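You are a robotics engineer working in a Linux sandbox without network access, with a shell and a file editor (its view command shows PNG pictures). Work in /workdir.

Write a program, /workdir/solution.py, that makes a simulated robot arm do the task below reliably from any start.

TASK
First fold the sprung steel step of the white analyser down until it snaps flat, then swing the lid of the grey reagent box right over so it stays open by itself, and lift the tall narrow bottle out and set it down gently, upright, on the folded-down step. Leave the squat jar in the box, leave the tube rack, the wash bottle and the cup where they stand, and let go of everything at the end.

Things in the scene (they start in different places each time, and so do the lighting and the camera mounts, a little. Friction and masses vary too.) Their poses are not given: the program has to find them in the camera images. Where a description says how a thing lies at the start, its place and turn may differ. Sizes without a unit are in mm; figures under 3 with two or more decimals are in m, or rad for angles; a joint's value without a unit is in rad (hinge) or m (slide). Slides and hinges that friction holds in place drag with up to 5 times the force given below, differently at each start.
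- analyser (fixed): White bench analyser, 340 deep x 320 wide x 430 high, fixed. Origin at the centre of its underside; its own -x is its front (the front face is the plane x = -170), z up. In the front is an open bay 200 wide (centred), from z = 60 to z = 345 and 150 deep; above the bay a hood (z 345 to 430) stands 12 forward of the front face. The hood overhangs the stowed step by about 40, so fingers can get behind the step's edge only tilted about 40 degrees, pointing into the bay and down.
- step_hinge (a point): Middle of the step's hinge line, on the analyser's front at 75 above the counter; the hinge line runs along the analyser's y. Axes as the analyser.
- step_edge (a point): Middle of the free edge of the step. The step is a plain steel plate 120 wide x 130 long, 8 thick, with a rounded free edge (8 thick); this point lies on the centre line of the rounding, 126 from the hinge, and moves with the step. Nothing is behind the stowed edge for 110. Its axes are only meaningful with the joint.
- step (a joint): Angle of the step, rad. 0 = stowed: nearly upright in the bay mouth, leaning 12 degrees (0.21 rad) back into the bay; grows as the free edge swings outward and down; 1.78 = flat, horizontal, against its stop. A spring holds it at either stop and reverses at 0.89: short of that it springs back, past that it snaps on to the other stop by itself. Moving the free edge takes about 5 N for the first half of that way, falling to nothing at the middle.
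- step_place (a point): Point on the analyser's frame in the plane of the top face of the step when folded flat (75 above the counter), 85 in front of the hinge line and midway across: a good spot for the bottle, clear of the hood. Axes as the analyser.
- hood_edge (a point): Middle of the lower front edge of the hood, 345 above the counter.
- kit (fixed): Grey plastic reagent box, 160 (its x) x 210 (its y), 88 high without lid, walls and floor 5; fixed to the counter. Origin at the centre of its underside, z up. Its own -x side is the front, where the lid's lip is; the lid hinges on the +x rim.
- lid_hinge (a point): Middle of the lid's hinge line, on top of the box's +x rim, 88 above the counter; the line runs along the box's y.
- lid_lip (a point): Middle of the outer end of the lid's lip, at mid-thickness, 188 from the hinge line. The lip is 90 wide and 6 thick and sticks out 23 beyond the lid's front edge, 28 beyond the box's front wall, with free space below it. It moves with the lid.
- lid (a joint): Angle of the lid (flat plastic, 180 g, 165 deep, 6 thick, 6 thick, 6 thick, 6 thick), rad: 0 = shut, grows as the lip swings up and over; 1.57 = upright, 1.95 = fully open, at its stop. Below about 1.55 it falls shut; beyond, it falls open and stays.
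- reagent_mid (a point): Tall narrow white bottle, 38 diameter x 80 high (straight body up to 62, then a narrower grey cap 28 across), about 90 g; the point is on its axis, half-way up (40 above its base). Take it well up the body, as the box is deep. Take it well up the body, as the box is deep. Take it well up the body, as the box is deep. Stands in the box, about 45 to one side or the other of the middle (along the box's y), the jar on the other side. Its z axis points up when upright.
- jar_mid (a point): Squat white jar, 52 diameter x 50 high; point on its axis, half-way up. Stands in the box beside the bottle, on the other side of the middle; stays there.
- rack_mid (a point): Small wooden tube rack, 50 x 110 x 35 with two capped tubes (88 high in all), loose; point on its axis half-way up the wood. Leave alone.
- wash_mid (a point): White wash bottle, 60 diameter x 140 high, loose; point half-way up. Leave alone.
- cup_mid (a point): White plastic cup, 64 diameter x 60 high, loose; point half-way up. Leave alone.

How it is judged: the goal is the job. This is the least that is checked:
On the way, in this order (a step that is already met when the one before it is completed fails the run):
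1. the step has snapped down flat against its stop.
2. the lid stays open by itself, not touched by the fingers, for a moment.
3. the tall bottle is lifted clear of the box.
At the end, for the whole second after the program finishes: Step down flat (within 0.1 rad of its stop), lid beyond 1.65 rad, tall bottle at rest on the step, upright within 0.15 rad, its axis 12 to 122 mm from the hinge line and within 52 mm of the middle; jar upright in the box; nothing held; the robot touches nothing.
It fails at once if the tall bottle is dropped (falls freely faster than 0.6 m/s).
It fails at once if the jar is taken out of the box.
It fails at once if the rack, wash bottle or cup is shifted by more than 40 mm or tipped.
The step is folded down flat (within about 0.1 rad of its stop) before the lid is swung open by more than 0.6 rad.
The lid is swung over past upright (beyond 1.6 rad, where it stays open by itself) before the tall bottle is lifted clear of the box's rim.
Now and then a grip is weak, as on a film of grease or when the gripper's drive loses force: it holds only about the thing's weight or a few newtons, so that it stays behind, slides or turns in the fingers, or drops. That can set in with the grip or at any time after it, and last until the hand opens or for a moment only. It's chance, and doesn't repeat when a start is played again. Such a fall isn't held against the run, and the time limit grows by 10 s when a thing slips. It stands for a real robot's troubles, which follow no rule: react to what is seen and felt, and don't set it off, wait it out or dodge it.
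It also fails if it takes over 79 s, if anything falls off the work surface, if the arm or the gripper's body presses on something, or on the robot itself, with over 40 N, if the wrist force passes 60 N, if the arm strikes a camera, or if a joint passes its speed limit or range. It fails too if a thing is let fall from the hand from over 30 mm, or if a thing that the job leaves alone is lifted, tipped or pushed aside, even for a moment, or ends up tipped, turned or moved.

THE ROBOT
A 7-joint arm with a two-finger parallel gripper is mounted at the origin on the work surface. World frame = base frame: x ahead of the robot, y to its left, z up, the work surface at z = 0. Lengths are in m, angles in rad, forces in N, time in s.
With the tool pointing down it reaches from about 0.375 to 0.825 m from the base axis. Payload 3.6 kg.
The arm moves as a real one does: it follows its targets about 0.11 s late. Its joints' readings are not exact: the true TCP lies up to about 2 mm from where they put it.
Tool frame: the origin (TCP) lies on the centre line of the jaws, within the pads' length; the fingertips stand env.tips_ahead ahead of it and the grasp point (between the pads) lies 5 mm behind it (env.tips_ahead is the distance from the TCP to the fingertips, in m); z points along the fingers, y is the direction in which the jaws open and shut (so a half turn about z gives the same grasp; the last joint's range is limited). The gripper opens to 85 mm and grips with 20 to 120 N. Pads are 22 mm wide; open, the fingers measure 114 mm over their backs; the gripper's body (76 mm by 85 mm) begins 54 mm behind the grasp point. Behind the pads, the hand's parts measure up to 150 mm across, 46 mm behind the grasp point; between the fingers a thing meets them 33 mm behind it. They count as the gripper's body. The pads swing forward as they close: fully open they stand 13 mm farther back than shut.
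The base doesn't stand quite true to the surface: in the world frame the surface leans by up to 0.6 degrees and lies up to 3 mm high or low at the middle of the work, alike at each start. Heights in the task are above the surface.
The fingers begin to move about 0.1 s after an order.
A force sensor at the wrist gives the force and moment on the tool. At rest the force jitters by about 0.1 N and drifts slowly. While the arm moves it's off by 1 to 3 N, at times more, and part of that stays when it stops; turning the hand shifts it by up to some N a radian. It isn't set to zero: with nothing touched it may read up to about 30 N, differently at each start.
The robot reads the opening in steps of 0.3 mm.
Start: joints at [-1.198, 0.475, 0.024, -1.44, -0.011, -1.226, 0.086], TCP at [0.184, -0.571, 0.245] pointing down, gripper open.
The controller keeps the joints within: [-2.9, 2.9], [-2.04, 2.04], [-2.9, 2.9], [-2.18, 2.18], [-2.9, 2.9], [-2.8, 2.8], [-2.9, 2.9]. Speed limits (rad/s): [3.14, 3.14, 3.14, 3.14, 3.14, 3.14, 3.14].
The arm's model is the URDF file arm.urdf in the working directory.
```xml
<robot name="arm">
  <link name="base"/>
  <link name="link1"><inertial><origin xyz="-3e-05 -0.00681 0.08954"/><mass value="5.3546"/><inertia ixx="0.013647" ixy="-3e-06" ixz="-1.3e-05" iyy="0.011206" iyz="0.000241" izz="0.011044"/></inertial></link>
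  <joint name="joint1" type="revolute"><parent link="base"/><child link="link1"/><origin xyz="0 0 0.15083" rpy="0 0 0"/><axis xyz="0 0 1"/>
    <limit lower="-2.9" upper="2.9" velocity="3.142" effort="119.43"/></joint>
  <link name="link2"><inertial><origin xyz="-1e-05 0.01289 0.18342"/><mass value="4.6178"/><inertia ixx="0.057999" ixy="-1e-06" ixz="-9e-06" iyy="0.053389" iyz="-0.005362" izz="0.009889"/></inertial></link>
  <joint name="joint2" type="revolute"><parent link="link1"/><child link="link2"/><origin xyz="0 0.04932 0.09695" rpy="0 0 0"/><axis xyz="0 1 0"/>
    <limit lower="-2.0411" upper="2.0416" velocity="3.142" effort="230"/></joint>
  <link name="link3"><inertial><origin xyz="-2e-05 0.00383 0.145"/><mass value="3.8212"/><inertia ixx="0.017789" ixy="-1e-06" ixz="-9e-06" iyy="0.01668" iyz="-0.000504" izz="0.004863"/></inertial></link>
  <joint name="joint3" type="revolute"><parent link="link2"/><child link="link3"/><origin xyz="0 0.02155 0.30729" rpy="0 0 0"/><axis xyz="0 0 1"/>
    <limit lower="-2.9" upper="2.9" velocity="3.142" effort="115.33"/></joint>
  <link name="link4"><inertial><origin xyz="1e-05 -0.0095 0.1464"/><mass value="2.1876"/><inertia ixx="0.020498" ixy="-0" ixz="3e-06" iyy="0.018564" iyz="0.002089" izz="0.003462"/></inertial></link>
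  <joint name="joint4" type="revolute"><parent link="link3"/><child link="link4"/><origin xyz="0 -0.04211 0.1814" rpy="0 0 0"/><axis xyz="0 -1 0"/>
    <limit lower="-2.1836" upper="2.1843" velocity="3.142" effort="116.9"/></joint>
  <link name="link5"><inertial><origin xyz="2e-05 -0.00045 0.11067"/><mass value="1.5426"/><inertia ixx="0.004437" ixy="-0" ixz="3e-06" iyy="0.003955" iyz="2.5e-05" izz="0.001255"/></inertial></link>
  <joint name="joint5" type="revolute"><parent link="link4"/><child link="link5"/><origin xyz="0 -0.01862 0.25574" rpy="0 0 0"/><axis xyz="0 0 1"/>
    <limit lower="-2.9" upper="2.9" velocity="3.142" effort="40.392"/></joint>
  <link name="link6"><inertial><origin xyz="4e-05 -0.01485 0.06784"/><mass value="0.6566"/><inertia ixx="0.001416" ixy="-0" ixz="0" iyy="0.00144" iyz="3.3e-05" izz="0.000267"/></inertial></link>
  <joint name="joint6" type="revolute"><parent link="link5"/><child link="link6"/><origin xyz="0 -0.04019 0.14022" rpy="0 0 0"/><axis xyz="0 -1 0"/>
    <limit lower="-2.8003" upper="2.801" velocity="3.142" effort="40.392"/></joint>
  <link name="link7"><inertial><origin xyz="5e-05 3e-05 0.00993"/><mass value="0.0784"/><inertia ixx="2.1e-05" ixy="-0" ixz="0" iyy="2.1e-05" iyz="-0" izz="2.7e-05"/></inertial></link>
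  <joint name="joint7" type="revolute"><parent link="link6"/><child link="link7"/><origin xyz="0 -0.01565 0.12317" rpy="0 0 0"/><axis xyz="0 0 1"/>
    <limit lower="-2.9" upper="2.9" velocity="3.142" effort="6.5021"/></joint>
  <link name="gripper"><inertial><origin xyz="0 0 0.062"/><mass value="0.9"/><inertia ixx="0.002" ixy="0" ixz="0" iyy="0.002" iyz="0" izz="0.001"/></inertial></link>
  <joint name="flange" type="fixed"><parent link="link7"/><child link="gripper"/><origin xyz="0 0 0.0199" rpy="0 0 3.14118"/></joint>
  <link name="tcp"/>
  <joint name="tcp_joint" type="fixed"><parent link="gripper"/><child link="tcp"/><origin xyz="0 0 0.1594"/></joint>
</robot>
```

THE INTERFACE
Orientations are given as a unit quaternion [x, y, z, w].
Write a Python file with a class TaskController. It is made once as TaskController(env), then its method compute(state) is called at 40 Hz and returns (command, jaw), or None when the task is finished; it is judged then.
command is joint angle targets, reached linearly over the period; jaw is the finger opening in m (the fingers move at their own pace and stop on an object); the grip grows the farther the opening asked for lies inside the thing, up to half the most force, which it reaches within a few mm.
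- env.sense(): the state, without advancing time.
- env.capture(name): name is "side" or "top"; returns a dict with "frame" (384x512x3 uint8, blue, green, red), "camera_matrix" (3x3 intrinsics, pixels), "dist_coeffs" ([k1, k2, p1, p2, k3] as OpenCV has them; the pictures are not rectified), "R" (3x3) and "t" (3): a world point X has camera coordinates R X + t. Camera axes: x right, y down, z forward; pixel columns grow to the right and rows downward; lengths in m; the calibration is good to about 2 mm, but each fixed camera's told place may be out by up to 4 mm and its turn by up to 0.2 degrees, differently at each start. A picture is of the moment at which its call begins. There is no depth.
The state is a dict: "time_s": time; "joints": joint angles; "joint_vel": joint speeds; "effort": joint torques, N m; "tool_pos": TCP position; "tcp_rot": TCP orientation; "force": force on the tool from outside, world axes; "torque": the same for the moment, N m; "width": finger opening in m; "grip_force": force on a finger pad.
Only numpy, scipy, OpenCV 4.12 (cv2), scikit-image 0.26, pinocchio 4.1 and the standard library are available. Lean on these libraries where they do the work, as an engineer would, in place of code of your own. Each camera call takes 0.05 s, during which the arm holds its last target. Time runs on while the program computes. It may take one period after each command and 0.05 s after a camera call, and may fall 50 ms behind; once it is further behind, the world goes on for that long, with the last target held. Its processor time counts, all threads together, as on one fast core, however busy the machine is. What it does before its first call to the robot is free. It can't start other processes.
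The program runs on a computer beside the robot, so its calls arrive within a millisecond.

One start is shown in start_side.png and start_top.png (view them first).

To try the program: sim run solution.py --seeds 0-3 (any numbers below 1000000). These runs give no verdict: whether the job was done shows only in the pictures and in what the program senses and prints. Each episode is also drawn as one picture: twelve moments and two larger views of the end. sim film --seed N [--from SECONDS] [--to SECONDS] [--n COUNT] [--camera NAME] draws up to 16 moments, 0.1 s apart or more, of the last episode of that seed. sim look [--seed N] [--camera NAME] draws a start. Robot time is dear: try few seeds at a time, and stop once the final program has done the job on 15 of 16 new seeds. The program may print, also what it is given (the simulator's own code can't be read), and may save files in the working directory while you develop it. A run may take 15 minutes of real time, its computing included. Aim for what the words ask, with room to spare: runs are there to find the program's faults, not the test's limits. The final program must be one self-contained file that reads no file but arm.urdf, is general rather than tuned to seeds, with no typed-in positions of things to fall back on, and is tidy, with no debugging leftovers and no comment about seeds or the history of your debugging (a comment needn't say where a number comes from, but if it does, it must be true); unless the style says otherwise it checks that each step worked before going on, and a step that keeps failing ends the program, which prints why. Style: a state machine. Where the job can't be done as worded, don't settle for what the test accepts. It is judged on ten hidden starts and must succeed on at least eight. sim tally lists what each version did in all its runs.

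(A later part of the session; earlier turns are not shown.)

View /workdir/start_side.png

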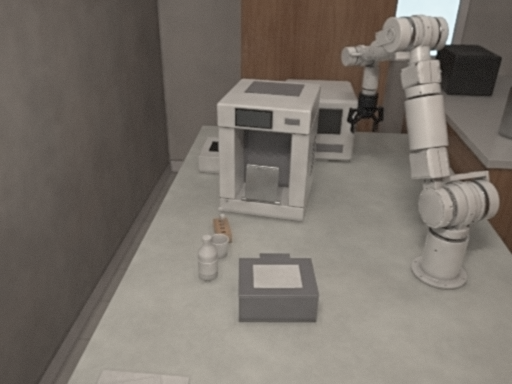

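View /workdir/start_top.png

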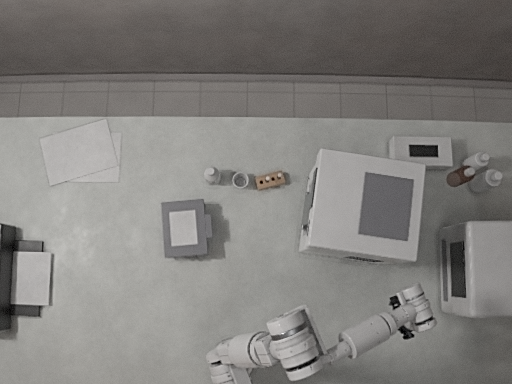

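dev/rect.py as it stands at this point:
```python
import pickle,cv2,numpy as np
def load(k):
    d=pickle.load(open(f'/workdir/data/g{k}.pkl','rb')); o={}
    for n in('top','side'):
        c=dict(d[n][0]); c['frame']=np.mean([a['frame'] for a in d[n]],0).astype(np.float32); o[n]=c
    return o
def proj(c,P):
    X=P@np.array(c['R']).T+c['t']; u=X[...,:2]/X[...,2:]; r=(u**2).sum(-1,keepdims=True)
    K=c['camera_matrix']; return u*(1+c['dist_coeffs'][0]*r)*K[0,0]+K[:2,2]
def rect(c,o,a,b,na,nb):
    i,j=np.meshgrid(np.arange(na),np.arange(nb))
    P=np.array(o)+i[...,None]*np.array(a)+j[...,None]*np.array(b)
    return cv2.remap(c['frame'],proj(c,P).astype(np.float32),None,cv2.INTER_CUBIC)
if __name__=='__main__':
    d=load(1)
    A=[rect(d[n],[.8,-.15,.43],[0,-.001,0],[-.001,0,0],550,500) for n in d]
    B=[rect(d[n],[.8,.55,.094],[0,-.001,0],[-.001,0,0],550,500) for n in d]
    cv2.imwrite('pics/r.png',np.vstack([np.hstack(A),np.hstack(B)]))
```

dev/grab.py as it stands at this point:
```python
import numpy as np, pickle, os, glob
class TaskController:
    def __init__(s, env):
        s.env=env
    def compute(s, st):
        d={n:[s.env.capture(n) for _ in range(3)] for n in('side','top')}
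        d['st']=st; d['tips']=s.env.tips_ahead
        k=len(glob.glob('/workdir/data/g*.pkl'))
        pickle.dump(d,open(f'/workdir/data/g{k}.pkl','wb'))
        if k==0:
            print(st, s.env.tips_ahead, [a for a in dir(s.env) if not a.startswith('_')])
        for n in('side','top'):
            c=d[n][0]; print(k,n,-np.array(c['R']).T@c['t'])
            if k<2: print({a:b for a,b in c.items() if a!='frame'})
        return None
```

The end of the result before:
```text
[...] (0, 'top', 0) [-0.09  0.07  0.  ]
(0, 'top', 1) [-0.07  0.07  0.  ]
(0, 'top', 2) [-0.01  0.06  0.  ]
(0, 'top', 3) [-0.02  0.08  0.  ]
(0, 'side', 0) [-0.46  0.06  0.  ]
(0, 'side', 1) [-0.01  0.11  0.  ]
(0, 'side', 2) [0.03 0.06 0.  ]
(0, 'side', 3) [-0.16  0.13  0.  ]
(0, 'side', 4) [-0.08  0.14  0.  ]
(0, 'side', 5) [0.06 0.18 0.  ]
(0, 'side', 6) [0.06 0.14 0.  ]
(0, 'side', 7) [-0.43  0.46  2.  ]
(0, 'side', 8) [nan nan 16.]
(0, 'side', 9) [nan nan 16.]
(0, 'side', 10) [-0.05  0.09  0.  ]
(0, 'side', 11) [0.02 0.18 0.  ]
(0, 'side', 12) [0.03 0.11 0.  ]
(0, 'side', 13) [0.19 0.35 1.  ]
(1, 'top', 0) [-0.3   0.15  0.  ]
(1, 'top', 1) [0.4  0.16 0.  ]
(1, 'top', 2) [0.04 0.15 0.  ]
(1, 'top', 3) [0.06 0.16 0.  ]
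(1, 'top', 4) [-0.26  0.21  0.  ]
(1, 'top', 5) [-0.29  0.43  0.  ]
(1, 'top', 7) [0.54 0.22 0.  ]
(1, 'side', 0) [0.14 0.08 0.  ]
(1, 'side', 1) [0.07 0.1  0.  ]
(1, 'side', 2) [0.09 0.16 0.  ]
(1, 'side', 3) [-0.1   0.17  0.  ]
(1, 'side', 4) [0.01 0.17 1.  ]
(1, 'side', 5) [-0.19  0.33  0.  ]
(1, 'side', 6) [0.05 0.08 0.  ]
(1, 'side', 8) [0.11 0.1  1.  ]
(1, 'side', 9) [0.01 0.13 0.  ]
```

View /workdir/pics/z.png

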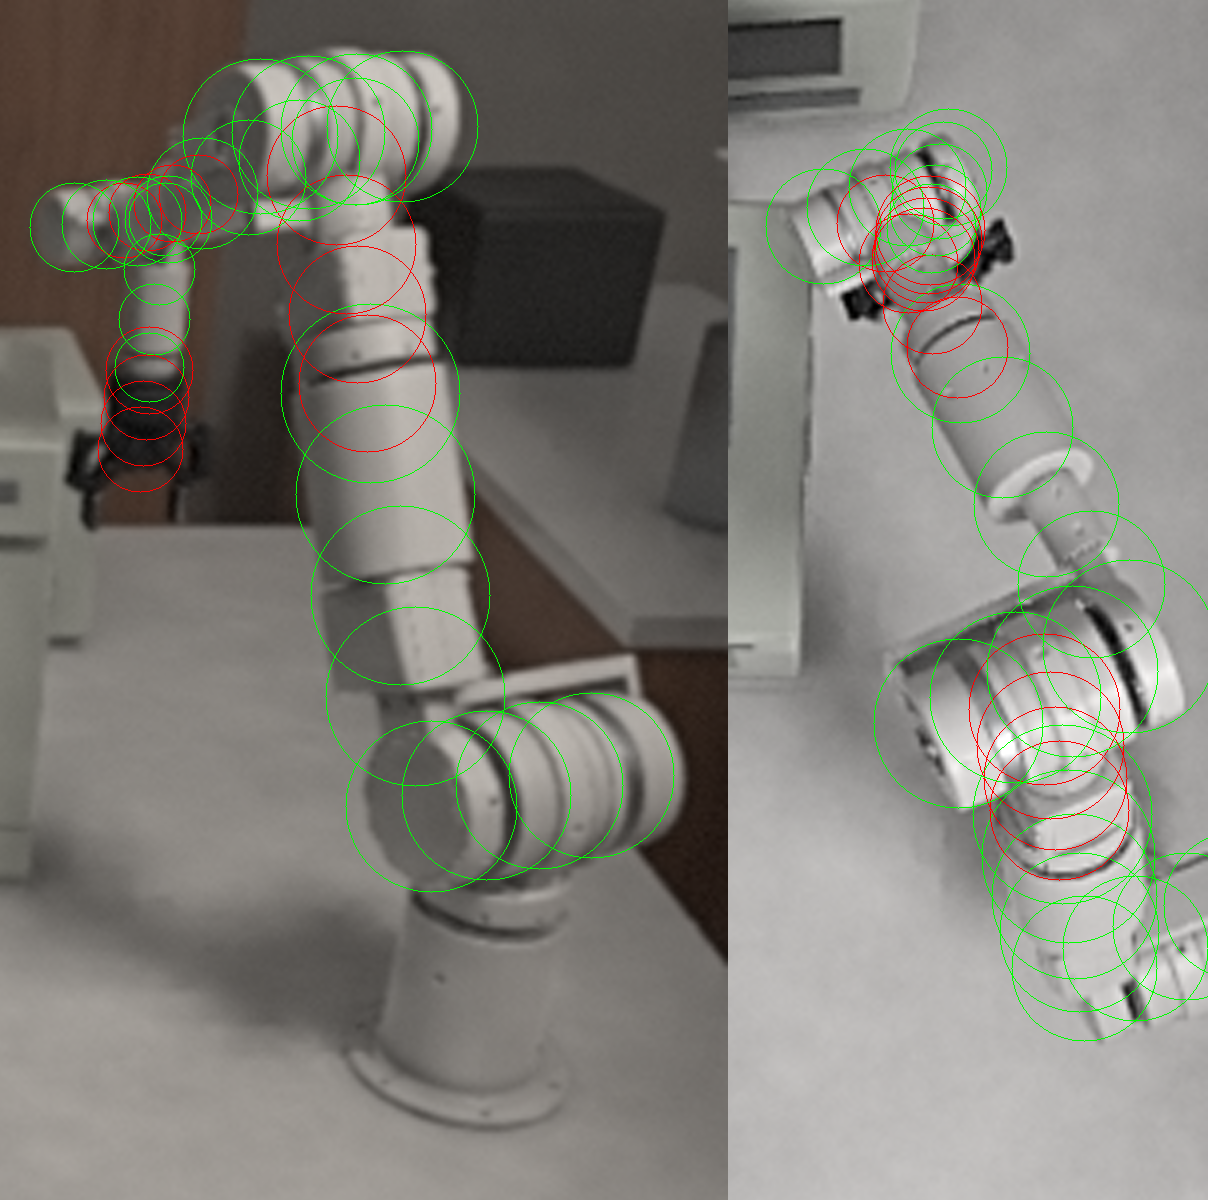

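```bash
cd /workdir/dev; cat > cl.py <<'E'
from rect import *
o=[]
for k in range(16):
    im=rect(load(k)['top'],[.9,.45,.08],[0,-.002,0],[-.002,0,0],400,280).clip(0,255).astype(np.uint8)
    for x in(.8,.7,.6,.5): cv2.line(im,(0,int((.9-x)/.002)),(400,int((.9-x)/.002)),(0,0,255) if x==.7 else (0,160,0))
    cv2.line(im,(225,0),(225,280),(255,0,0)); o.append(im)
cv2.imwrite('/workdir/pics/z.png',np.vstack([np.hstack(o[i*4:i*4+4]) for i in range(4)]))
E
python3 cl.py
```

View /workdir/pics/z.png

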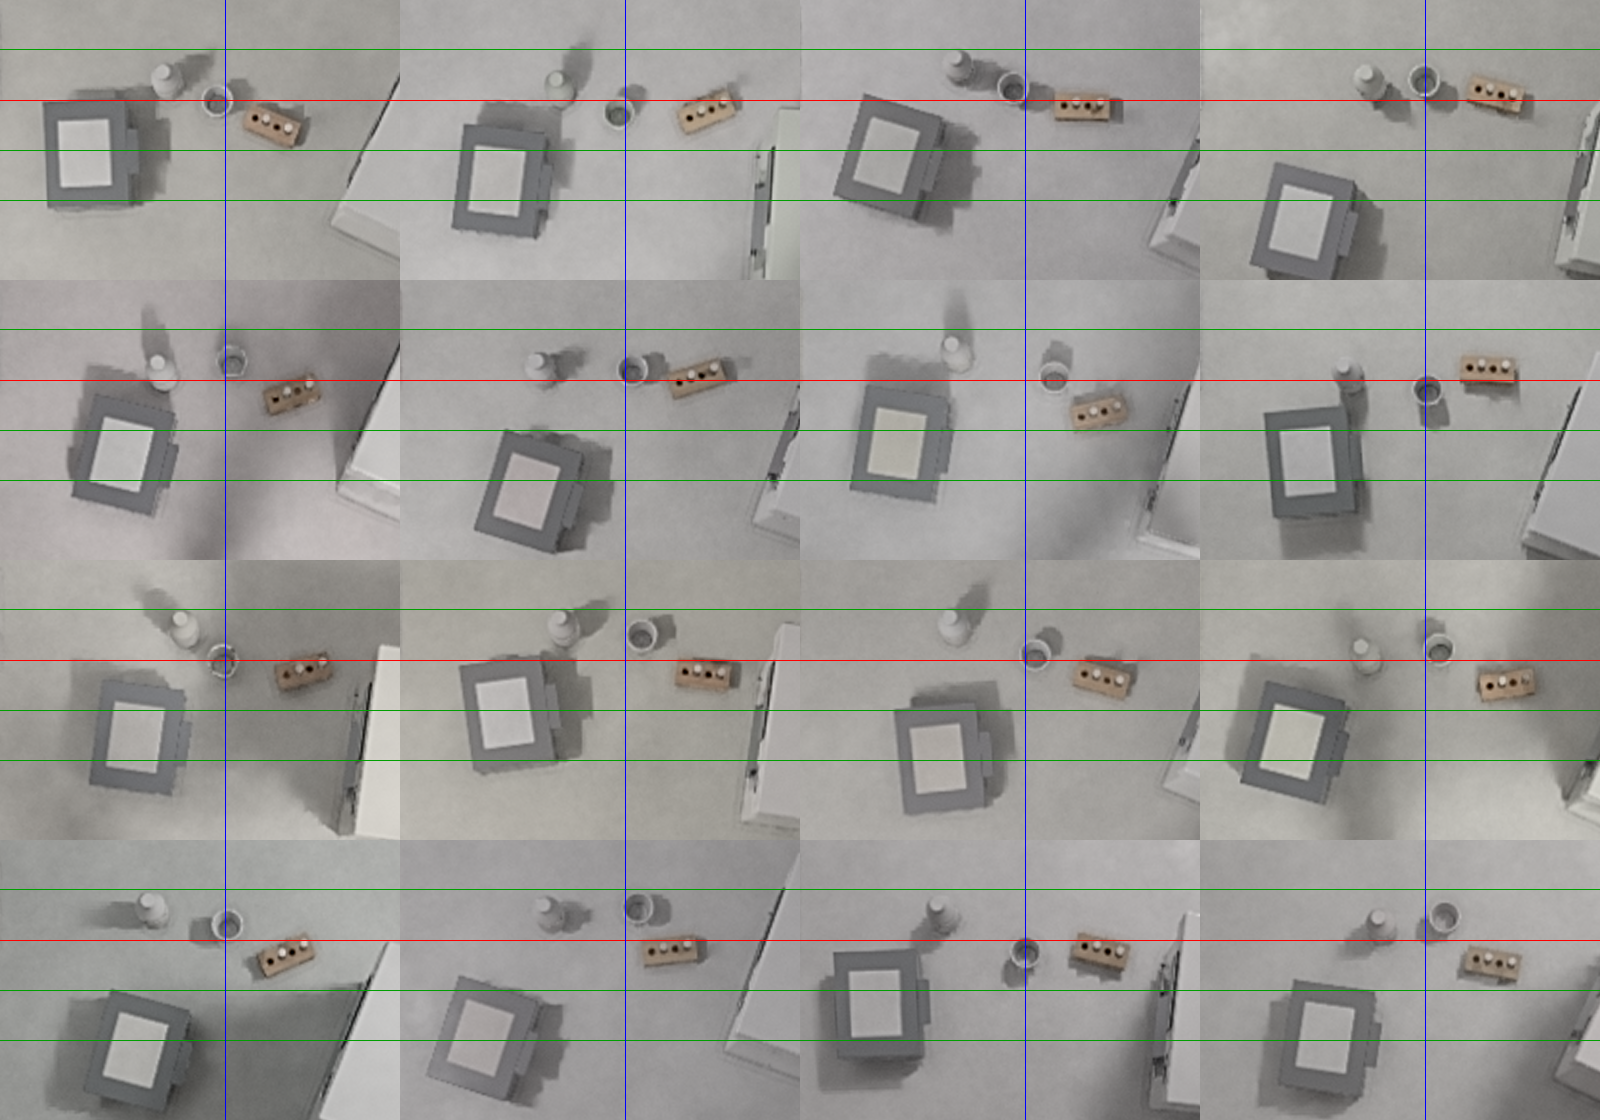

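```bash
cd /workdir; cat > solution.py <<'E'
"""Fold the analyser's step down, open the reagent box and stand its tall bottle on the step.

Lengths are in m and angles in rad; a list passed to mm() is in mm.
"""
from collections import namedtuple
from itertools import product

import cv2
import numpy as np
import pinocchio as pin
from scipy.interpolate import CubicSpline
from scipy.ndimage import map_coordinates
from scipy.optimize import least_squares

PERIOD = 1 / 40
EX, EY, EZ = np.eye(3)


def mm(*values):
    return np.array(values, float) / 1000


def unit(vector):
    return vector / np.linalg.norm(vector, axis=-1, keepdims=True)


def turn(rotation_vector):
    return pin.exp3(np.asarray(rotation_vector, float))


def apply(pose, points):
    return points @ pose.rotation.T + pose.translation


def shifted(pose, offset):
    return pin.SE3(pose.rotation, pose.translation + offset)


# ------------------------------------------------------------------ the things

STEP_HINGE = mm(-170, 0, 71)
STEP_TOP, STEP_LENGTH, STEP_LEAN = 0.075, 0.126, 0.21
LID_HINGE = mm(80, 0, 88)
LID_LENGTH, LID_OPEN = 0.188, 1.95
BOX_RIM, BOX_FLOOR = 0.088, 0.005
BOTTLE_WIDTH, BOTTLE_HEIGHT = 0.038, 0.080
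LOOSE_HEIGHT = 0.140  # of the tallest loose thing on the counter

# Solid blocks as (lowest corner, highest corner).
ANALYSER_BLOCKS = [mm([-182, -160, 345], [170, 160, 430]), mm([-20, -160, 0], [170, 160, 430]),
                   mm([-170, 100, 0], [170, 160, 430]), mm([-170, -160, 0], [170, -100, 430]),
                   mm([-170, -160, 0], [170, 160, 60])]
FLAT_STEP_BLOCK = mm([-300, -60, 67], [-170, 60, 75])
BOX_BLOCK = mm([-80, -105, 0], [80, 105, 88])
LID_BLOCK = mm([-108, -105, 88], [80, 105, 94])
COUNTER_BLOCK = mm([-2000, -2000, -100], [2000, 2000, 0])

# Points along a visible edge, its direction, the direction of its brighter side, and who sees it.
Edge = namedtuple("Edge", "points along bright cameras")
CAMERAS = ("top", "side")


def edge(start, end, bright, cameras=CAMERAS):
    along = unit(end - start)
    count = max(2, int(np.linalg.norm(end - start) / 0.008))
    return Edge(np.linspace(start + 0.005 * along, end - 0.005 * along, count), along, bright, cameras)


def patch(centre, u, v, dark, cameras=CAMERAS):
    """The edges of a dark or light rectangle with half-sides u and v."""
    return [edge(centre + a - b, centre + a + b, unit(a) if dark else -unit(a), cameras)
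            for a, b in ((u, v), (-u, v), (v, u), (-v, u))]


# Each model begins with the four edges of a horizontal patch, by which it is first found.
ANALYSER_EDGES = (
    patch(mm(50, 0, 431), 0.080 * EX, 0.100 * EY, dark=True)  # roof panel
    + patch(mm(-183, 32, 387), 0.065 * EY, 0.032 * EZ, dark=True, cameras=["side"])  # display
    + patch(mm(-183, -98, 387), 0.025 * EY, 0.010 * EZ, dark=True, cameras=["side"])  # name plate
    + [edge(mm(-170, 100 * s, 200), mm(-170, 100 * s, 320), s * EY, ["side"]) for s in (-1, 1)])  # bay
LID_EDGES = (
    patch(mm(-1.5, 0, 94.5), 0.050 * EX, 0.065 * EY, dark=False)  # label
    + [edge(mm(-85, 105 * s, 94), mm(80, 105 * s, 94), s * EY) for s in (-1, 1)]
    + [edge(mm(-85, 50 * s, 94), mm(-85, 105 * s, 94), -EX, ["side"]) for s in (-1, 1)]
    + [edge(mm(-108, -45, 94), mm(-108, 45, 94), -EX, ["side"]),  # lip
       edge(mm(80, -105, 94), mm(80, 105, 94), EX, ["top"])])


def lid_pose(box, angle):
    """Where the lid's points, given as for the shut lid, lie at an opening angle."""
    rotation = turn(angle * EY)
    return box * pin.SE3(rotation, LID_HINGE - rotation @ LID_HINGE)


# ---------------------------------------------------------------------- vision

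CAMERA_SIGMA = np.array([0.0015] * 3 + [0.0025] * 3)  # of a camera's told turn and place
COUNTER_SIGMA = np.array([0.006, 0.006, 0.002])  # of the counter's lean and height


class View:
    """The mean of a few pictures from one camera, with its calibration."""

    def __init__(self, shots):
        self.matrix = np.array(shots[0]["camera_matrix"], float)
        self.distortion = np.array(shots[0]["dist_coeffs"], float)
        self.pose = pin.SE3(np.array(shots[0]["R"], float), np.array(shots[0]["t"], float))
        self.grey = np.mean([shot["frame"] for shot in shots], axis=(0, 3)).astype(np.float32)
        self.error = np.zeros(6)

    def project(self, points):
        seen = (apply(self.pose, points) + self.error[3:]) @ turn(self.error[:3]).T
        x, y = seen[..., 0] / seen[..., 2], seen[..., 1] / seen[..., 2]
        k1, k2, p1, p2, k3 = self.distortion
        r2 = x * x + y * y
        radial = 1 + r2 * (k1 + r2 * (k2 + r2 * k3))
        bent = np.stack([x * radial + 2 * p1 * x * y + p2 * (r2 + 2 * x * x),
                         y * radial + 2 * p2 * x * y + p1 * (r2 + 2 * y * y)], axis=-1)
        return bent * np.diag(self.matrix)[:2] + self.matrix[:2, 2]

    def sample(self, pixels):
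        return map_coordinates(self.grey, [pixels[..., 1], pixels[..., 0]], order=1, mode="nearest")

    def find_edge(self, pose, model, reach):
        """Look up to `reach` pixels across a model edge: (model points, pixels, normals) where it shows."""
        points = apply(pose, model.points)
        pixels = self.project(points)
        along, bright = (self.project(points + 0.001 * pose.rotation @ d) - pixels
                         for d in (model.along, model.bright))
        normals = unit(along[:, ::-1] * [1, -1])
        normals *= np.sign((normals * bright).sum(axis=1, keepdims=True))
        steps = np.arange(-reach, reach + 0.01, 0.25)
        line, half = pixels[:, None] + steps[:, None] * normals[:, None], 0.75 * normals[:, None]
        rise = self.sample(line + half) - self.sample(line - half)
        best, peak = rise.argmax(axis=1), rise.max(axis=1)
        weight = np.clip(rise - 0.6 * peak[:, None], 0, None) * (abs(steps - steps[best, None]) < 1.6)
        offset = weight @ steps / (weight.sum(axis=1) + 1e-9)
        found = (peak > 5) & (best > 0) & (best < len(steps) - 1)
        return model.points[found], (pixels + offset[:, None] * normals)[found], normals[found]


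def support(views, pose, edges):
    """The share of the model's edges that the pictures show."""
    return np.mean([len(views[camera].find_edge(pose, e, 2)[0]) / len(e.points)
                    for e in edges for camera in e.cameras])


def on_counter(x, y, yaw, counter):
    """Pose of a thing on a counter with the given (lean about x, lean about y, height)."""
    lean = turn([counter[0], counter[1], 0])
    height = counter[2] + counter[0] * y - counter[1] * (x - 0.5)
    return pin.SE3(lean @ turn(yaw * EZ), np.array([x, y, height]))


def search_patch(view, edges):
    """Search the arm's reach for a horizontal patch: the two (x, y, yaw) of its owner that fit it."""
    cell, border = 0.005, 28
    centre = np.vstack([e.points for e in edges]).mean(axis=0)
    xs, ys = np.arange(0.1, 1.05, cell), np.arange(-0.9, 0.9, cell)
    plane = np.stack(np.broadcast_arrays(xs, ys[:, None], centre[2]), axis=-1)
    image = cv2.GaussianBlur(np.log(view.sample(view.project(plane)) + 10), (0, 0), 1)
    slope = np.stack(np.gradient(image)[::-1])
    slope /= np.linalg.norm(slope, axis=0) + 0.03
    rows, columns = len(ys) - 2 * border, len(xs) - 2 * border
    peaks = []
    for yaw in np.radians(np.arange(0, 180, 5)):
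        rotation, sides = turn(yaw * EZ), []
        for e in edges:
            across = np.tensordot((rotation @ e.bright)[:2].astype(np.float32), slope, 1)
            cells = np.round((e.points[::2] - centre) @ rotation.T / cell).astype(int) + border
            sides.append(sum(across[j:j + rows, i:i + columns] for i, j, _ in cells) / len(cells))
        score = np.minimum.reduce(sides) + sum(sides) / 4
        j, i = np.unravel_index(score.argmax(), score.shape)
        peaks.append((score[j, i], xs[i + border], ys[j + border], yaw))
    _, x, y, yaw = max(peaks)
    return [[*([x, y] - (turn(a * EZ) @ centre)[:2]), a] for a in (yaw, yaw + np.pi)]


def fit_models(views, models, guesses, reaches):
    """Fit things to their edges in both views, along with the cameras' errors and the counter's lean.

    Leaves the errors in the views, and returns the things' poses and the counter's.
    """
    def adopt(x):
        views["top"].error, views["side"].error = x[:12].reshape(2, 6) * CAMERA_SIGMA
        return [on_counter(*p, x[12:15] * COUNTER_SIGMA) for p in [*x[15:].reshape(-1, 3), (0, 0, 0)]]

    def residuals(x, matches):
        poses = adopt(x)
        misses = [((views[camera].project(apply(poses[i], points)) - pixels) * normals).sum(axis=1)
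                  for i, camera, points, pixels, normals in matches]
        return np.concatenate(misses + [0.7 * x[:15]])

    x = np.concatenate([np.zeros(15), *guesses])
    scale = np.concatenate([np.ones(15)] + [[0.003, 0.003, 0.02]] * len(models))
    for reach in reaches:
        poses, matches = adopt(x), []
        for (i, edges), camera in product(enumerate(models), CAMERAS):
            found = [views[camera].find_edge(poses[i], e, reach) for e in edges if camera in e.cameras]
            matches.append((i, camera, *map(np.vstack, zip(*found))))
        x = least_squares(residuals, x, args=(matches,), loss="soft_l1", f_scale=0.7,
                          x_scale=scale, max_nfev=12).x
    return adopt(x)


def locate_fixtures(views):
    """Poses of the analyser, the shut box and the counter, or None if the pictures don't bear them out."""
    def rest_of_model_support(edges, guess):
        return support(views, fit_models(views, [edges[:4]], [guess], [5])[0], edges[4:])

    models = [ANALYSER_EDGES, LID_EDGES]
    pairs = [search_patch(views["top"], edges[:4]) for edges in models]
    guesses = [max(pair, key=lambda guess: rest_of_model_support(edges, guess))
               for edges, pair in zip(models, pairs)]
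    poses = fit_models(views, models, guesses, [5, 3, 2])
    return poses if all(support(views, p, edges) > 0.55 for p, edges in zip(poses, models)) else None


def measure_lid_angle(views, box):
    """The angle at which the lid's label shows in the side view, or None."""
    view, angles = views["side"], np.arange(0, LID_OPEN + 0.1, 0.01)
    points = np.vstack([e.points for e in LID_EDGES[:4]])
    inward = np.vstack([np.tile(0.003 * e.bright, (len(e.points), 1)) for e in LID_EDGES[:4]])
    contrast = []
    for angle in angles:
        inner, outer = view.sample(view.project(apply(lid_pose(box, angle), np.array([points + inward, points - inward]))))
        contrast.append(np.clip(np.log((inner + 10) / (outer + 10)), -0.3, 0.3).mean())
    return angles[np.argmax(contrast)] if max(contrast) > 0.08 else None


# --------------------------------------------------------------------- the arm

JOINT_LIMITS = np.array([2.9, 2.04, 2.9, 2.18, 2.9, 2.8, 2.9]) - 0.05
JOINT_SPEED, JOINT_ACCELERATION = 1.6, 5.0
SWIVEL = 2  # the joint that is held while the other six solve a pose
PAD_HALF_WIDTH = 0.011
GRASP_BEHIND_TCP = 0.005

# Capsules round the arm as (joint, one end, other end, radius), in the joint's frame.
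CAPSULES = [(3, mm(0, 0, -100), mm(0, 0, 150), 0.060), (4, mm(0, -20, 0), mm(0, 100, 0), 0.060),
            (4, mm(0, -18, 50), mm(0, -18, 250), 0.048), (5, mm(0, 0, 0), mm(0, 0, 120), 0.035),
            (6, mm(0, -20, 0), mm(0, 80, 0), 0.042), (6, mm(0, -16, 0), mm(0, -16, 130), 0.035),
            (7, mm(0, 0, 35), mm(0, 0, 90), 0.043), (7, mm(0, -53, 118), mm(0, 53, 118), 0.022)]
FINGER_CAPSULE = (7, mm(0, -43, 177), mm(0, 43, 177), 0.017)


class Arm:
    """Kinematics, and clearance from the solid blocks of the scene."""

    def __init__(self):
        self.model = pin.buildModelFromUrdf("arm.urdf")
        self.data = self.model.createData()
        self.tcp = self.model.getFrameId("tcp")
        self.blocks = {}  # name: (pose, corners)

    def tool(self, q):
        pin.forwardKinematics(self.model, self.data, q)
        return pin.updateFramePlacement(self.model, self.data, self.tcp).copy()

    def solve(self, pose, q):
        """Joint angles near q that reach the pose, or None."""
        q = q.copy()
        for _ in range(30):
            error = pin.log6(self.tool(q).actInv(pose)).vector
            if abs(error).max() < 2e-5:
                return q if (abs(q) < JOINT_LIMITS).all() else None
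            jacobian = pin.computeFrameJacobian(self.model, self.data, q, self.tcp)
            jacobian[:, SWIVEL] = 0
            step = jacobian.T @ np.linalg.solve(jacobian @ jacobian.T + 1e-5 * np.eye(6), error)
            q += step / max(1, abs(step).max() / 0.5)
        return None

    def solve_afresh(self, pose, swivel):
        """Elbow-up joint angles for the pose, or None."""
        wrist = apply(pose, -0.3 * EZ)
        q = np.array([np.arctan2(wrist[1], wrist[0]) - 0.8 * swivel, 0.4, swivel, -1.7, 0, -1.0, 0])
        twist = self.tool(q).actInv(pose).rotation
        q[6] = np.arctan2(twist[1, 0] - twist[0, 1], twist[0, 0] + twist[1, 1])
        return self.solve(pose, q)

    def trace(self, q, poses, spacing=0.01):
        """Joint path from q along straight lines through the poses, or None."""
        path, start = [q], self.tool(q)
        for end in poses:
            spin = pin.log3(end.rotation @ start.rotation.T)
            travel = end.translation - start.translation
            count = int(max(np.linalg.norm(travel), 0.15 * np.linalg.norm(spin)) / spacing) + 1
            for s in np.arange(1, count + 1) / count:
                q = self.solve(pin.SE3(turn(s * spin) @ start.rotation, start.translation + s * travel), q)
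                if q is None or abs(q - path[-1]).max() > 20 * spacing:
                    return None
                path.append(q)
            start = end
        return np.array(path)

    def clearance(self, path, capsules=CAPSULES):
        """The least gap between the capsules and the blocks at each point of a joint path."""
        placements = np.empty((len(path), 8, 4, 4))
        for i, q in enumerate(path):
            pin.forwardKinematics(self.model, self.data, q)
            placements[i] = [frame.homogeneous for frame in self.data.oMi]
        joints, starts, ends, radii = map(np.array, zip(*capsules))
        local = np.linspace(starts, ends, 5, axis=1)
        frames = placements[:, joints]
        centres = local @ frames[..., :3, :3].swapaxes(-1, -2) + frames[..., None, :3, 3]
        gaps = []
        for pose, corners in self.blocks.values():
            points = apply(pose.inverse(), centres)
            gaps.append(np.linalg.norm(points - np.clip(points, *corners), axis=-1) - radii[:, None])
        return np.min(gaps, axis=(0, 2, 3))

    def plan_job(self, q_now, options, swivels=(0, -0.35, 0.35, -0.7, 0.7)):
        """Choose among (cost, tool poses), arm postures and half turns of the hand.

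        Returns the joint angles for the first pose and the poses, or None if nothing is clear.
        """
        half_turn = pin.SE3(turn(np.pi * EZ), np.zeros(3))
        best, best_cost = None, np.inf
        for (cost, given), swivel, flip in product(options, swivels, (False, True)):
            cost += 0.3 * abs(swivel)
            if cost >= best_cost:
                continue
            poses = [pose * half_turn for pose in given] if flip else given
            q = self.solve_afresh(poses[0], swivel)
            if q is None:
                continue
            cost += 0.1 * abs(q - q_now).max()
            path = self.trace(q, poses[1:], spacing=0.03) if cost < best_cost else None
            if path is None:
                continue
            gap = self.clearance(path).min()
            cost += 100 * max(0, 0.025 - gap) + 10 * max(0, 0.1 - (JOINT_LIMITS - abs(path)).min())
            if gap > 0.005 and cost < best_cost:
                best, best_cost = (q, poses), cost
        return best

    def plan_transit(self, start, goal):
        """A joint path that keeps the whole hand clear and above the loose things, or None."""
        capsules = CAPSULES + [FINGER_CAPSULE]

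        def room(path):
            height = np.array([self.tool(q).translation[2] for q in path])
            return np.minimum(self.clearance(path, capsules), height - LOOSE_HEIGHT)

        needed = min(0.03, room([start, goal]).min() - 0.003)
        s = np.linspace(0, 1, 30)[:, None]
        bulges = np.random.default_rng(0).normal(size=(300, 7)) * [0.4, 0.4, 0.3, 0.4, 0.3, 0.4, 0]
        for bulge in [np.zeros(7), *sorted(bulges, key=np.linalg.norm)]:
            path = start + s * (goal - start) + 4 * s * (1 - s) * bulge
            if (abs(path) < JOINT_LIMITS).all() and room(path).min() >= needed:
                return path
        return None

    def schedule(self, path, speed, ramp=0.25):
        """Joint targets, one per period, along a path at a tool speed, easing in and out."""
        places = np.array([self.tool(q).translation for q in path])
        spans = np.maximum(np.linalg.norm(np.diff(places, axis=0), axis=1) / speed,
                           abs(np.diff(path, axis=0)).max(axis=1) / JOINT_SPEED) + 1e-6
        knots = np.concatenate([[0], np.cumsum(spans)])
        joint_speed = (abs(np.diff(path, axis=0)).max(axis=1) / spans).max()
        ease = np.hanning(int(max(ramp, 2 * joint_speed / JOINT_ACCELERATION) / PERIOD) + 2)
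        progress = np.cumsum(np.convolve(np.ones(int(knots[-1] / PERIOD) + 1), ease))
        return CubicSpline(knots, path)(progress / progress[-1] * knots[-1])


def hand(point, pointing, jaw_axis):
    """Tool pose with the TCP at a point."""
    return pin.SE3(np.column_stack([np.cross(jaw_axis, pointing), jaw_axis, pointing]), point)


def slanted(tilt, swing=0.0):
    """Tool pose at the origin pointing down, tilted towards +x and swung about z; jaws level."""
    return pin.SE3(turn(swing * EZ), np.zeros(3)) * hand(np.zeros(3), turn(-tilt * EY) @ -EZ, EY)


# ---------------------------------------------------------------- the task

SHUT, WIDE = 0.002, 0.085
FAST, SLOW, CREEP = 0.45, 0.10, 0.015  # tool speeds
COLLISION_FORCE = 22.0
MAX_VISITS = 4


class Abort(Exception):
    """The job can't go on; the argument says why."""


class TaskController:
    """A state machine. Each state is a generator that yields once per period and returns the next."""

    def __init__(self, env):
        self.env = env
        self.arm = Arm()
        self.state = env.sense()
        self.q, self.jaw = np.array(self.state["joints"]), WIDE
        self.analyser = self.box = self.counter = self.camera_errors = None
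        self.machine = self.run(self.survey)

    def compute(self, state):
        self.state = state
        try:
            next(self.machine)
        except StopIteration:
            return None
        return self.q, self.jaw

    def run(self, state):
        visits = {}
        try:
            while state is not None:
                name = state.__name__
                visits[name] = visits.get(name, 0) + 1
                if visits[name] > MAX_VISITS:
                    raise Abort(f"{name} didn't work in {MAX_VISITS} tries")
                self.say(name)
                state = yield from state()
            self.say("done")
        except Abort as reason:
            self.say(f"giving up: {reason}")

    def say(self, text):
        print(f"{self.state['time_s']:5.1f} s  {text}")

    # Sensing and moving

    def look(self):
        views = {camera: View([self.env.capture(camera) for _ in range(2)]) for camera in CAMERAS}
        if self.camera_errors:
            for camera, view in views.items():
                view.error = self.camera_errors[camera]
        return views

    def tool(self):
        return self.arm.tool(np.array(self.state["joints"]))

    def wait(self, seconds):
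        """Hold still; returns the mean wrist force."""
        forces = []
        for _ in range(round(seconds / PERIOD)):
            yield
            forces.append(self.state["force"])
        return np.mean(forces[len(forces) // 2:], axis=0)

    def follow(self, path, speed, until=None):
        """Run along a joint path; True if until() cut it short. A hard contact ends the job."""
        if path is None:
            raise Abort("the arm has no clear way to its next pose")
        tare = np.array(self.state["force"])
        for self.q in self.arm.schedule(path, speed):
            yield
            if until and until():
                return True
            if np.linalg.norm(self.state["force"] - tare) > COLLISION_FORCE:
                self.q = np.array(self.state["joints"])
                yield from self.wait(0.3)
                raise Abort("the hand ran into something")
        return False

    def move(self, poses, speed, until=None):
        return (yield from self.follow(self.arm.trace(self.q, poses), speed, until))

    def move_by(self, offset, speed, until=None):
        return (yield from self.move([shifted(self.arm.tool(self.q), offset)], speed, until))

    def begin_job(self, options):
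        """Choose one of the (cost, tool poses), go to its first pose and return its poses."""
        plan = self.arm.plan_job(self.q, options)
        if plan is None:
            raise Abort("no pose for the next step is both in reach and clear")
        yield from self.follow(self.arm.plan_transit(self.q, plan[0]), 2 * FAST)
        return plan[1]

    def feel(self, offset, threshold=3.0):
        """Creep by up to `offset` until something pushes back; the tool's pose then, or None."""
        direction = unit(offset)
        tare = yield from self.wait(0.35)
        touched = yield from self.move_by(
            offset, CREEP, until=lambda: (tare - self.state["force"]) @ direction > threshold)
        if not touched:
            return None
        self.q = np.array(self.state["joints"])
        return self.tool()

    # States

    def survey(self):
        """Find the analyser and the box, and lift the hand above them."""
        views = self.look()
        found = locate_fixtures(views)
        yield from self.move_by(max(0.01, 0.49 - self.tool().translation[2]) * EZ, FAST)
        if found is None:
            return self.survey
        self.analyser, self.box, self.counter = found
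        self.camera_errors = {camera: view.error for camera, view in views.items()}
        self.arm.blocks = {f"analyser {i}": (self.analyser, b) for i, b in enumerate(ANALYSER_BLOCKS)}
        self.arm.blocks.update(counter=(self.counter, COUNTER_BLOCK), box=(self.box, BOX_BLOCK),
                               step=(self.analyser, FLAT_STEP_BLOCK))
        return self.fold_step

    def step_poses(self, tilt, swing):
        """Ready, in behind the step's edge, hooked, along its arc past the snap, over the flat step."""
        base = slanted(tilt, swing)
        pointing = base.rotation @ EZ
        upper_face = np.cross(pointing, base.rotation @ EY)

        def hooked(angle):
            step_edge = STEP_HINGE + turn((STEP_LEAN - angle) * EY) @ (STEP_LENGTH * EZ)
            return shifted(base, step_edge + (PAD_HALF_WIDTH + 0.004) * upper_face
                           + (0.024 - self.env.tips_ahead) * pointing)

        behind = shifted(hooked(0), 0.014 * upper_face)
        over_step = shifted(base, STEP_HINGE - 0.085 * EX + 0.034 * EZ - self.env.tips_ahead * pointing)
        poses = [shifted(behind, -0.09 * pointing), behind, *map(hooked, np.linspace(0, 1.2, 11)), over_step]
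        return [self.analyser * pose for pose in poses]

    def fold_step(self):
        """Hook the shut fingers behind the step and draw it out until it snaps down."""
        self.jaw = SHUT
        poses = yield from self.begin_job(
            [(abs(swing) + abs(tilt - 0.8), self.step_poses(tilt, swing))
             for tilt, swing in product((0.8, 0.7), (0, 0.2, -0.2, 0.4, -0.4))])
        yield from self.move(poses[1:2], 1.5 * SLOW)
        yield from self.move(poses[2:3], SLOW / 2)
        yield from self.move(poses[3:-1], SLOW)
        yield from self.move(poses[-1:], SLOW)
        return self.check_step

    def check_step(self):
        """Feel for the step's top face where it should now lie."""
        touch = yield from self.feel(-0.034 * EZ)
        yield from self.move_by(0.09 * EZ - 0.02 * self.analyser.rotation @ EX, FAST / 2)
        if touch is None:
            return self.fold_step
        corners = apply(touch, np.array([[s * PAD_HALF_WIDTH, 0, self.env.tips_ahead] for s in (-1, 1)]))
        error = apply(self.analyser.inverse(), corners)[:, 2].min() - STEP_TOP
        self.say(f"the step lies {1000 * error:+.1f} mm from flat")
        return self.open_lid if abs(error) < 0.008 else self.fold_step

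    def lid_poses(self, tilt, swing):
        """Ready, in front of the lip, under it, along its arc past upright, and back from the lid."""
        base = slanted(tilt, swing)
        pointing = base.rotation @ EZ
        upper_face = np.cross(pointing, base.rotation @ EY)
        reach = 0.017 / pointing[0]  # along the fingers, from the lip's end to the fingertips

        def lifting(angle):
            outward = turn(angle * EY) @ -EX
            if angle < np.arctan2(-pointing[2], pointing[0]):  # the lip rides on the fingers' face
                tip = LID_LENGTH * outward + reach * pointing
            else:  # the fingertips push the lid's underside
                tip = (LID_LENGTH - reach * np.hypot(*pointing[::2])) * outward + reach * pointing[1] * EY
            return shifted(base, LID_HINGE + tip - PAD_HALF_WIDTH * upper_face - self.env.tips_ahead * pointing)

        under = shifted(lifting(0), -0.016 * EZ)
        before = shifted(under, -0.035 * EX)
        arc = [lifting(angle) for angle in np.linspace(0, 1.8, 19)]
        poses = [shifted(before, 0.11 * EZ), before, under, *arc, shifted(arc[-1], mm(-50, 0, 50))]
        return [self.box * pose for pose in poses]

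    def open_lid(self):
        """Put the shut fingers under the lip and push the lid over."""
        self.jaw = SHUT
        self.arm.blocks.pop("lid", None)
        poses = yield from self.begin_job(
            [(abs(swing) + 2 * abs(tilt - 0.75), self.lid_poses(tilt, swing))
             for tilt, swing in product((0.75, 0.65, 0.55), (0, 0.2, -0.2, 0.35, -0.35))])
        yield from self.move(poses[1:2], FAST / 2)
        yield from self.move(poses[2:3], SLOW)
        yield from self.move(poses[3:5], SLOW / 2)
        yield from self.move(poses[5:-1], 1.5 * SLOW)
        yield from self.move(poses[-1:], FAST / 2)
        self.arm.blocks["lid"] = (lid_pose(self.box, LID_OPEN), LID_BLOCK)
        return self.check_lid

    def stand_aside(self):
        """Take the arm out of the top camera's view of the box and the step."""
        bearing = np.arctan2(self.box.translation[1], self.box.translation[0]) + 0.55
        pose = pin.SE3(turn(bearing * EZ), np.zeros(3)) * shifted(slanted(0), mm(420, 0, 330))
        self.jaw = WIDE
        yield from self.begin_job([(0, [pose])])
        yield from self.wait(0.2)

    def check_lid(self):
        yield from self.stand_aside()
        angle = measure_lid_angle(self.look(), self.box)
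        self.say(f"lid {angle}")
        return None
E
cat > dev/mk.py <<'E'
"""Build dev/run.py = solution + logging wrapper (+ optional extra file)."""
import sys
src=open('/workdir/solution.py').read()
src+='''
import pickle as _pk, os as _os, time as _time
_Base=TaskController
class TaskController(_Base):
    def __init__(s,env):
        s._log=[];s._shots=[];s._ev=[]
        cap=env.capture
        class E:
            tips_ahead=env.tips_ahead
            sense=staticmethod(env.sense)
            @staticmethod
            def capture(n):
                c=cap(n); s._shots.append((s.state['time_s'],n,c)); return c
        super().__init__(E)
        s._id=f"{_time.time():.3f}"[-9:]; print('log',s._id)
    def say(s,t):
        s._ev.append((s.state['time_s'],t)); super().say(t); s._dump()
    def _dump(s):
        if s._ev[-1][1].startswith(('done','giving')) or s.state['time_s']>70:
            _pk.dump(dict(log=s._log,shots=s._shots,ev=s._ev,err=s.camera_errors,
                poses=[None if p is None else p.homogeneous for p in (s.analyser,s.box,s.counter)]),open(f'/workdir/data/r{s._id}.pkl','wb'))
    def compute(s,st):
        r=super().compute(st); s._log.append((st,s.q.copy(),s.jaw)); return r
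'''
for f in sys.argv[1:]: src+=open(f).read()
open('/workdir/dev/run.py','w').write(src)
E
cat > dev/off.py <<'E'
import sys,pickle,time; sys.path.insert(0,'/workdir')
import numpy as np, solution as S
np.set_printoptions(suppress=True,precision=3,linewidth=200)
class Env:
    tips_ahead=.014
    def __init__(s,k): s.d=pickle.load(open(f'/workdir/data/g{k}.pkl','rb')); s.st=dict(s.d['st'])
    def sense(s): return s.st
    def capture(s,n): return s.d[n][0]
class C(S.TaskController):
    def feel(s,o,threshold=0):
        yield from s.move_by(o*.65,S.CREEP); return s.tool()
    def say(s,t): s.ev.append(f"{s.state['time_s']:.1f} {t[:40]}")
    def begin_job(s,o):
        t=time.process_time();p=s.arm.plan_job(s.q,o)
        if p:
            i=[np.allclose(x[1][0].translation,p[1][0].translation) for x in o].index(True)
            s.ev.append(f"[opt{i} sw{p[0][2]} gap{s.arm.clearance(s.arm.trace(p[0],p[1][1:])).min():.3f} {time.process_time()-t:.2f}s]")
        return (yield from super().begin_job(o))
for k in range(16):
    e=Env(k);c=C(e);c.ev=[];cpu=0;Q=[]
    while True:
        t=time.process_time();r=c.compute(e.st);dt=time.process_time()-t
        if dt>.025: cpu+=dt
        if r is None:break
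        e.st=dict(e.st,joints=r[0].copy(),time_s=e.st['time_s']+.025);Q.append(r[0])
    print(k,f'cpu{cpu:.1f} v{abs(np.diff(Q,axis=0)).max()*40:.2f} a{abs(np.diff(Q,2,axis=0)).max()*1600:.1f}',*c.ev)
E
OMP_NUM_THREADS=1 python3 dev/off.py
```

```text
0 cpu1.7 v1.60 a9.1 0.0 survey 1.2 fold_step [opt0 sw0.0 gap0.009 0.38s] 6.9 check_step 9.4 the step lies +0.0 mm from flat 9.4 open_lid [opt0 sw0.0 gap0.050 0.02s] 16.3 check_lid [opt0 sw0.0 gap0.237 0.00s] 18.2 lid 0.01 18.2 done
1 cpu1.3 v1.58 a8.3 0.0 survey 1.2 fold_step [opt0 sw-0.35 gap0.010 0.25s] 7.0 check_step 9.4 the step lies +0.0 mm from flat 9.4 open_lid [opt0 sw0.0 gap0.050 0.02s] 16.4 check_lid [opt0 sw0.0 gap0.215 0.00s] 18.4 lid 0.01 18.4 done
2 cpu1.6 v1.59 a9.2 0.0 survey 1.2 fold_step [opt0 sw0.0 gap0.010 0.37s] 6.9 check_step 9.4 the step lies +0.0 mm from flat 9.4 open_lid [opt0 sw0.0 gap0.050 0.02s] 16.4 check_lid [opt0 sw0.0 gap0.290 0.00s] 18.2 lid 0.01 18.2 done
3 cpu1.7 v1.59 a9.2 0.0 survey 1.2 fold_step [opt0 sw0.0 gap0.010 0.38s] 6.9 check_step 9.4 the step lies +0.0 mm from flat 9.4 open_lid [opt1 sw-0.35 gap0.038 0.09s] 16.5 check_lid [opt0 sw0.0 gap0.180 0.00s] 18.2 lid 0.01 18.2 done
4 cpu2.0 v1.60 a8.4 0.0 survey 1.2 fold_step [opt0 sw0.0 gap0.009 0.45s] 7.0 check_step 9.4 the step lies +0.0 mm from flat 9.4 open_lid [opt0 sw0.0 gap0.038 0.02s] 16.4 check_lid [opt0 sw0.0 gap0.210 0.00s] 18.3 lid 0.01 18.3 done
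5 cpu2.1 v1.60 a8.8 0.0 survey 1.2 fold_step [opt0 sw0.0 gap0.010 0.47s] 6.9 check_step 9.4 the step lies +0.0 mm from flat 9.4 open_lid [opt1 sw0.0 gap0.038 0.11s] 16.4 check_lid [opt0 sw0.0 gap0.170 0.00s] 18.4 lid 0.01 18.4 done
6 cpu2.4 v1.59 a9.8 0.0 survey 1.2 fold_step [opt0 sw0.0 gap0.010 0.75s] 6.9 check_step 9.4 the step lies +0.0 mm from flat 9.4 open_lid [opt0 sw0.0 gap0.050 0.02s] 16.4 check_lid [opt0 sw0.0 gap0.246 0.00s] 18.3 lid 0.01 18.3 done
7 cpu1.6 v1.60 a10.9 0.0 survey 1.2 fold_step [opt0 sw0.0 gap0.010 0.40s] 6.9 check_step 9.4 the step lies +0.0 mm from flat 9.4 open_lid [opt0 sw0.0 gap0.050 0.02s] 16.3 check_lid [opt0 sw0.0 gap0.170 0.00s] 18.4 lid 0.01 18.4 done
8 cpu1.6 v1.60 a9.9 0.0 survey 1.2 fold_step [opt0 sw0.0 gap0.010 0.34s] 6.9 check_step 9.4 the step lies +0.0 mm from flat 9.4 open_lid [opt0 sw0.0 gap0.025 0.03s] 16.4 check_lid [opt0 sw0.0 gap0.178 0.00s] 18.4 lid 0.01 18.4 done
9 cpu1.8 v1.60 a9.1 0.0 survey 1.2 fold_step [opt0 sw0.0 gap0.010 0.37s] 6.9 check_step 9.4 the step lies +0.0 mm from flat 9.4 open_lid [opt0 sw0.0 gap0.050 0.05s] 16.3 check_lid [opt0 sw0.0 gap0.201 0.00s] 18.4 lid 0.0 18.4 done
10 cpu3.0 v1.59 a7.9 0.0 survey 1.2 fold_step [opt0 sw0.0 gap0.010 0.72s] 6.9 check_step 9.4 the step lies +0.0 mm from flat 9.4 open_lid [opt0 sw0.0 gap0.050 0.05s] 16.3 check_lid [opt0 sw0.0 gap0.127 0.00s] 18.4 lid 0.01 18.4 done
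11 cpu3.0 v1.60 a8.5 0.0 survey 1.2 fold_step [opt0 sw0.0 gap0.010 0.74s] 6.9 check_step 9.4 the step lies +0.0 mm from flat 9.4 open_lid [opt0 sw0.0 gap0.050 0.05s] 16.4 check_lid [opt0 sw0.0 gap0.245 0.00s] 18.2 lid 0.01 18.2 done
12 cpu3.1 v1.58 a12.3 0.0 survey 1.2 fold_step [opt0 sw0.0 gap0.010 0.60s] 6.9 check_step 9.4 the step lies +0.0 mm from flat 9.4 open_lid [opt11 sw0.0 gap0.025 0.44s] 16.3 check_lid [opt0 sw0.0 gap0.156 0.00s] 18.2 lid 0.0 18.2 done
13 cpu2.0 v1.58 a8.4 0.0 survey 1.2 fold_step [opt0 sw0.0 gap0.009 0.51s] 7.0 check_step 9.4 the step lies +0.0 mm from flat 9.4 open_lid [opt1 sw0.0 gap0.038 0.06s] 16.4 check_lid [opt0 sw0.0 gap0.236 0.00s] 18.3 lid 0.01 18.3 done
14 cpu1.5 v1.59 a8.8 0.0 survey 1.2 fold_step [opt0 sw0.0 gap0.010 0.34s] 6.9 check_step 9.4 the step lies +0.0 mm from flat 9.4 open_lid [opt0 sw0.0 gap0.050 0.02s] 16.4 check_lid [opt0 sw0.0 gap0.239 0.00s] 18.3 lid 0.01 18.3 done
15 cpu1.6 v1.60 a9.2 0.0 survey 1.2 fold_step [opt0 sw0.0 gap0.010 0.38s] 6.9 check_step 9.4 the step lies +0.0 mm from flat 9.4 open_lid [opt0 sw0.0 gap0.050 0.02s] 16.3 check_lid [opt0 sw0.0 gap0.165 0.00s] 18.3 lid 0.01 18.3 done
```

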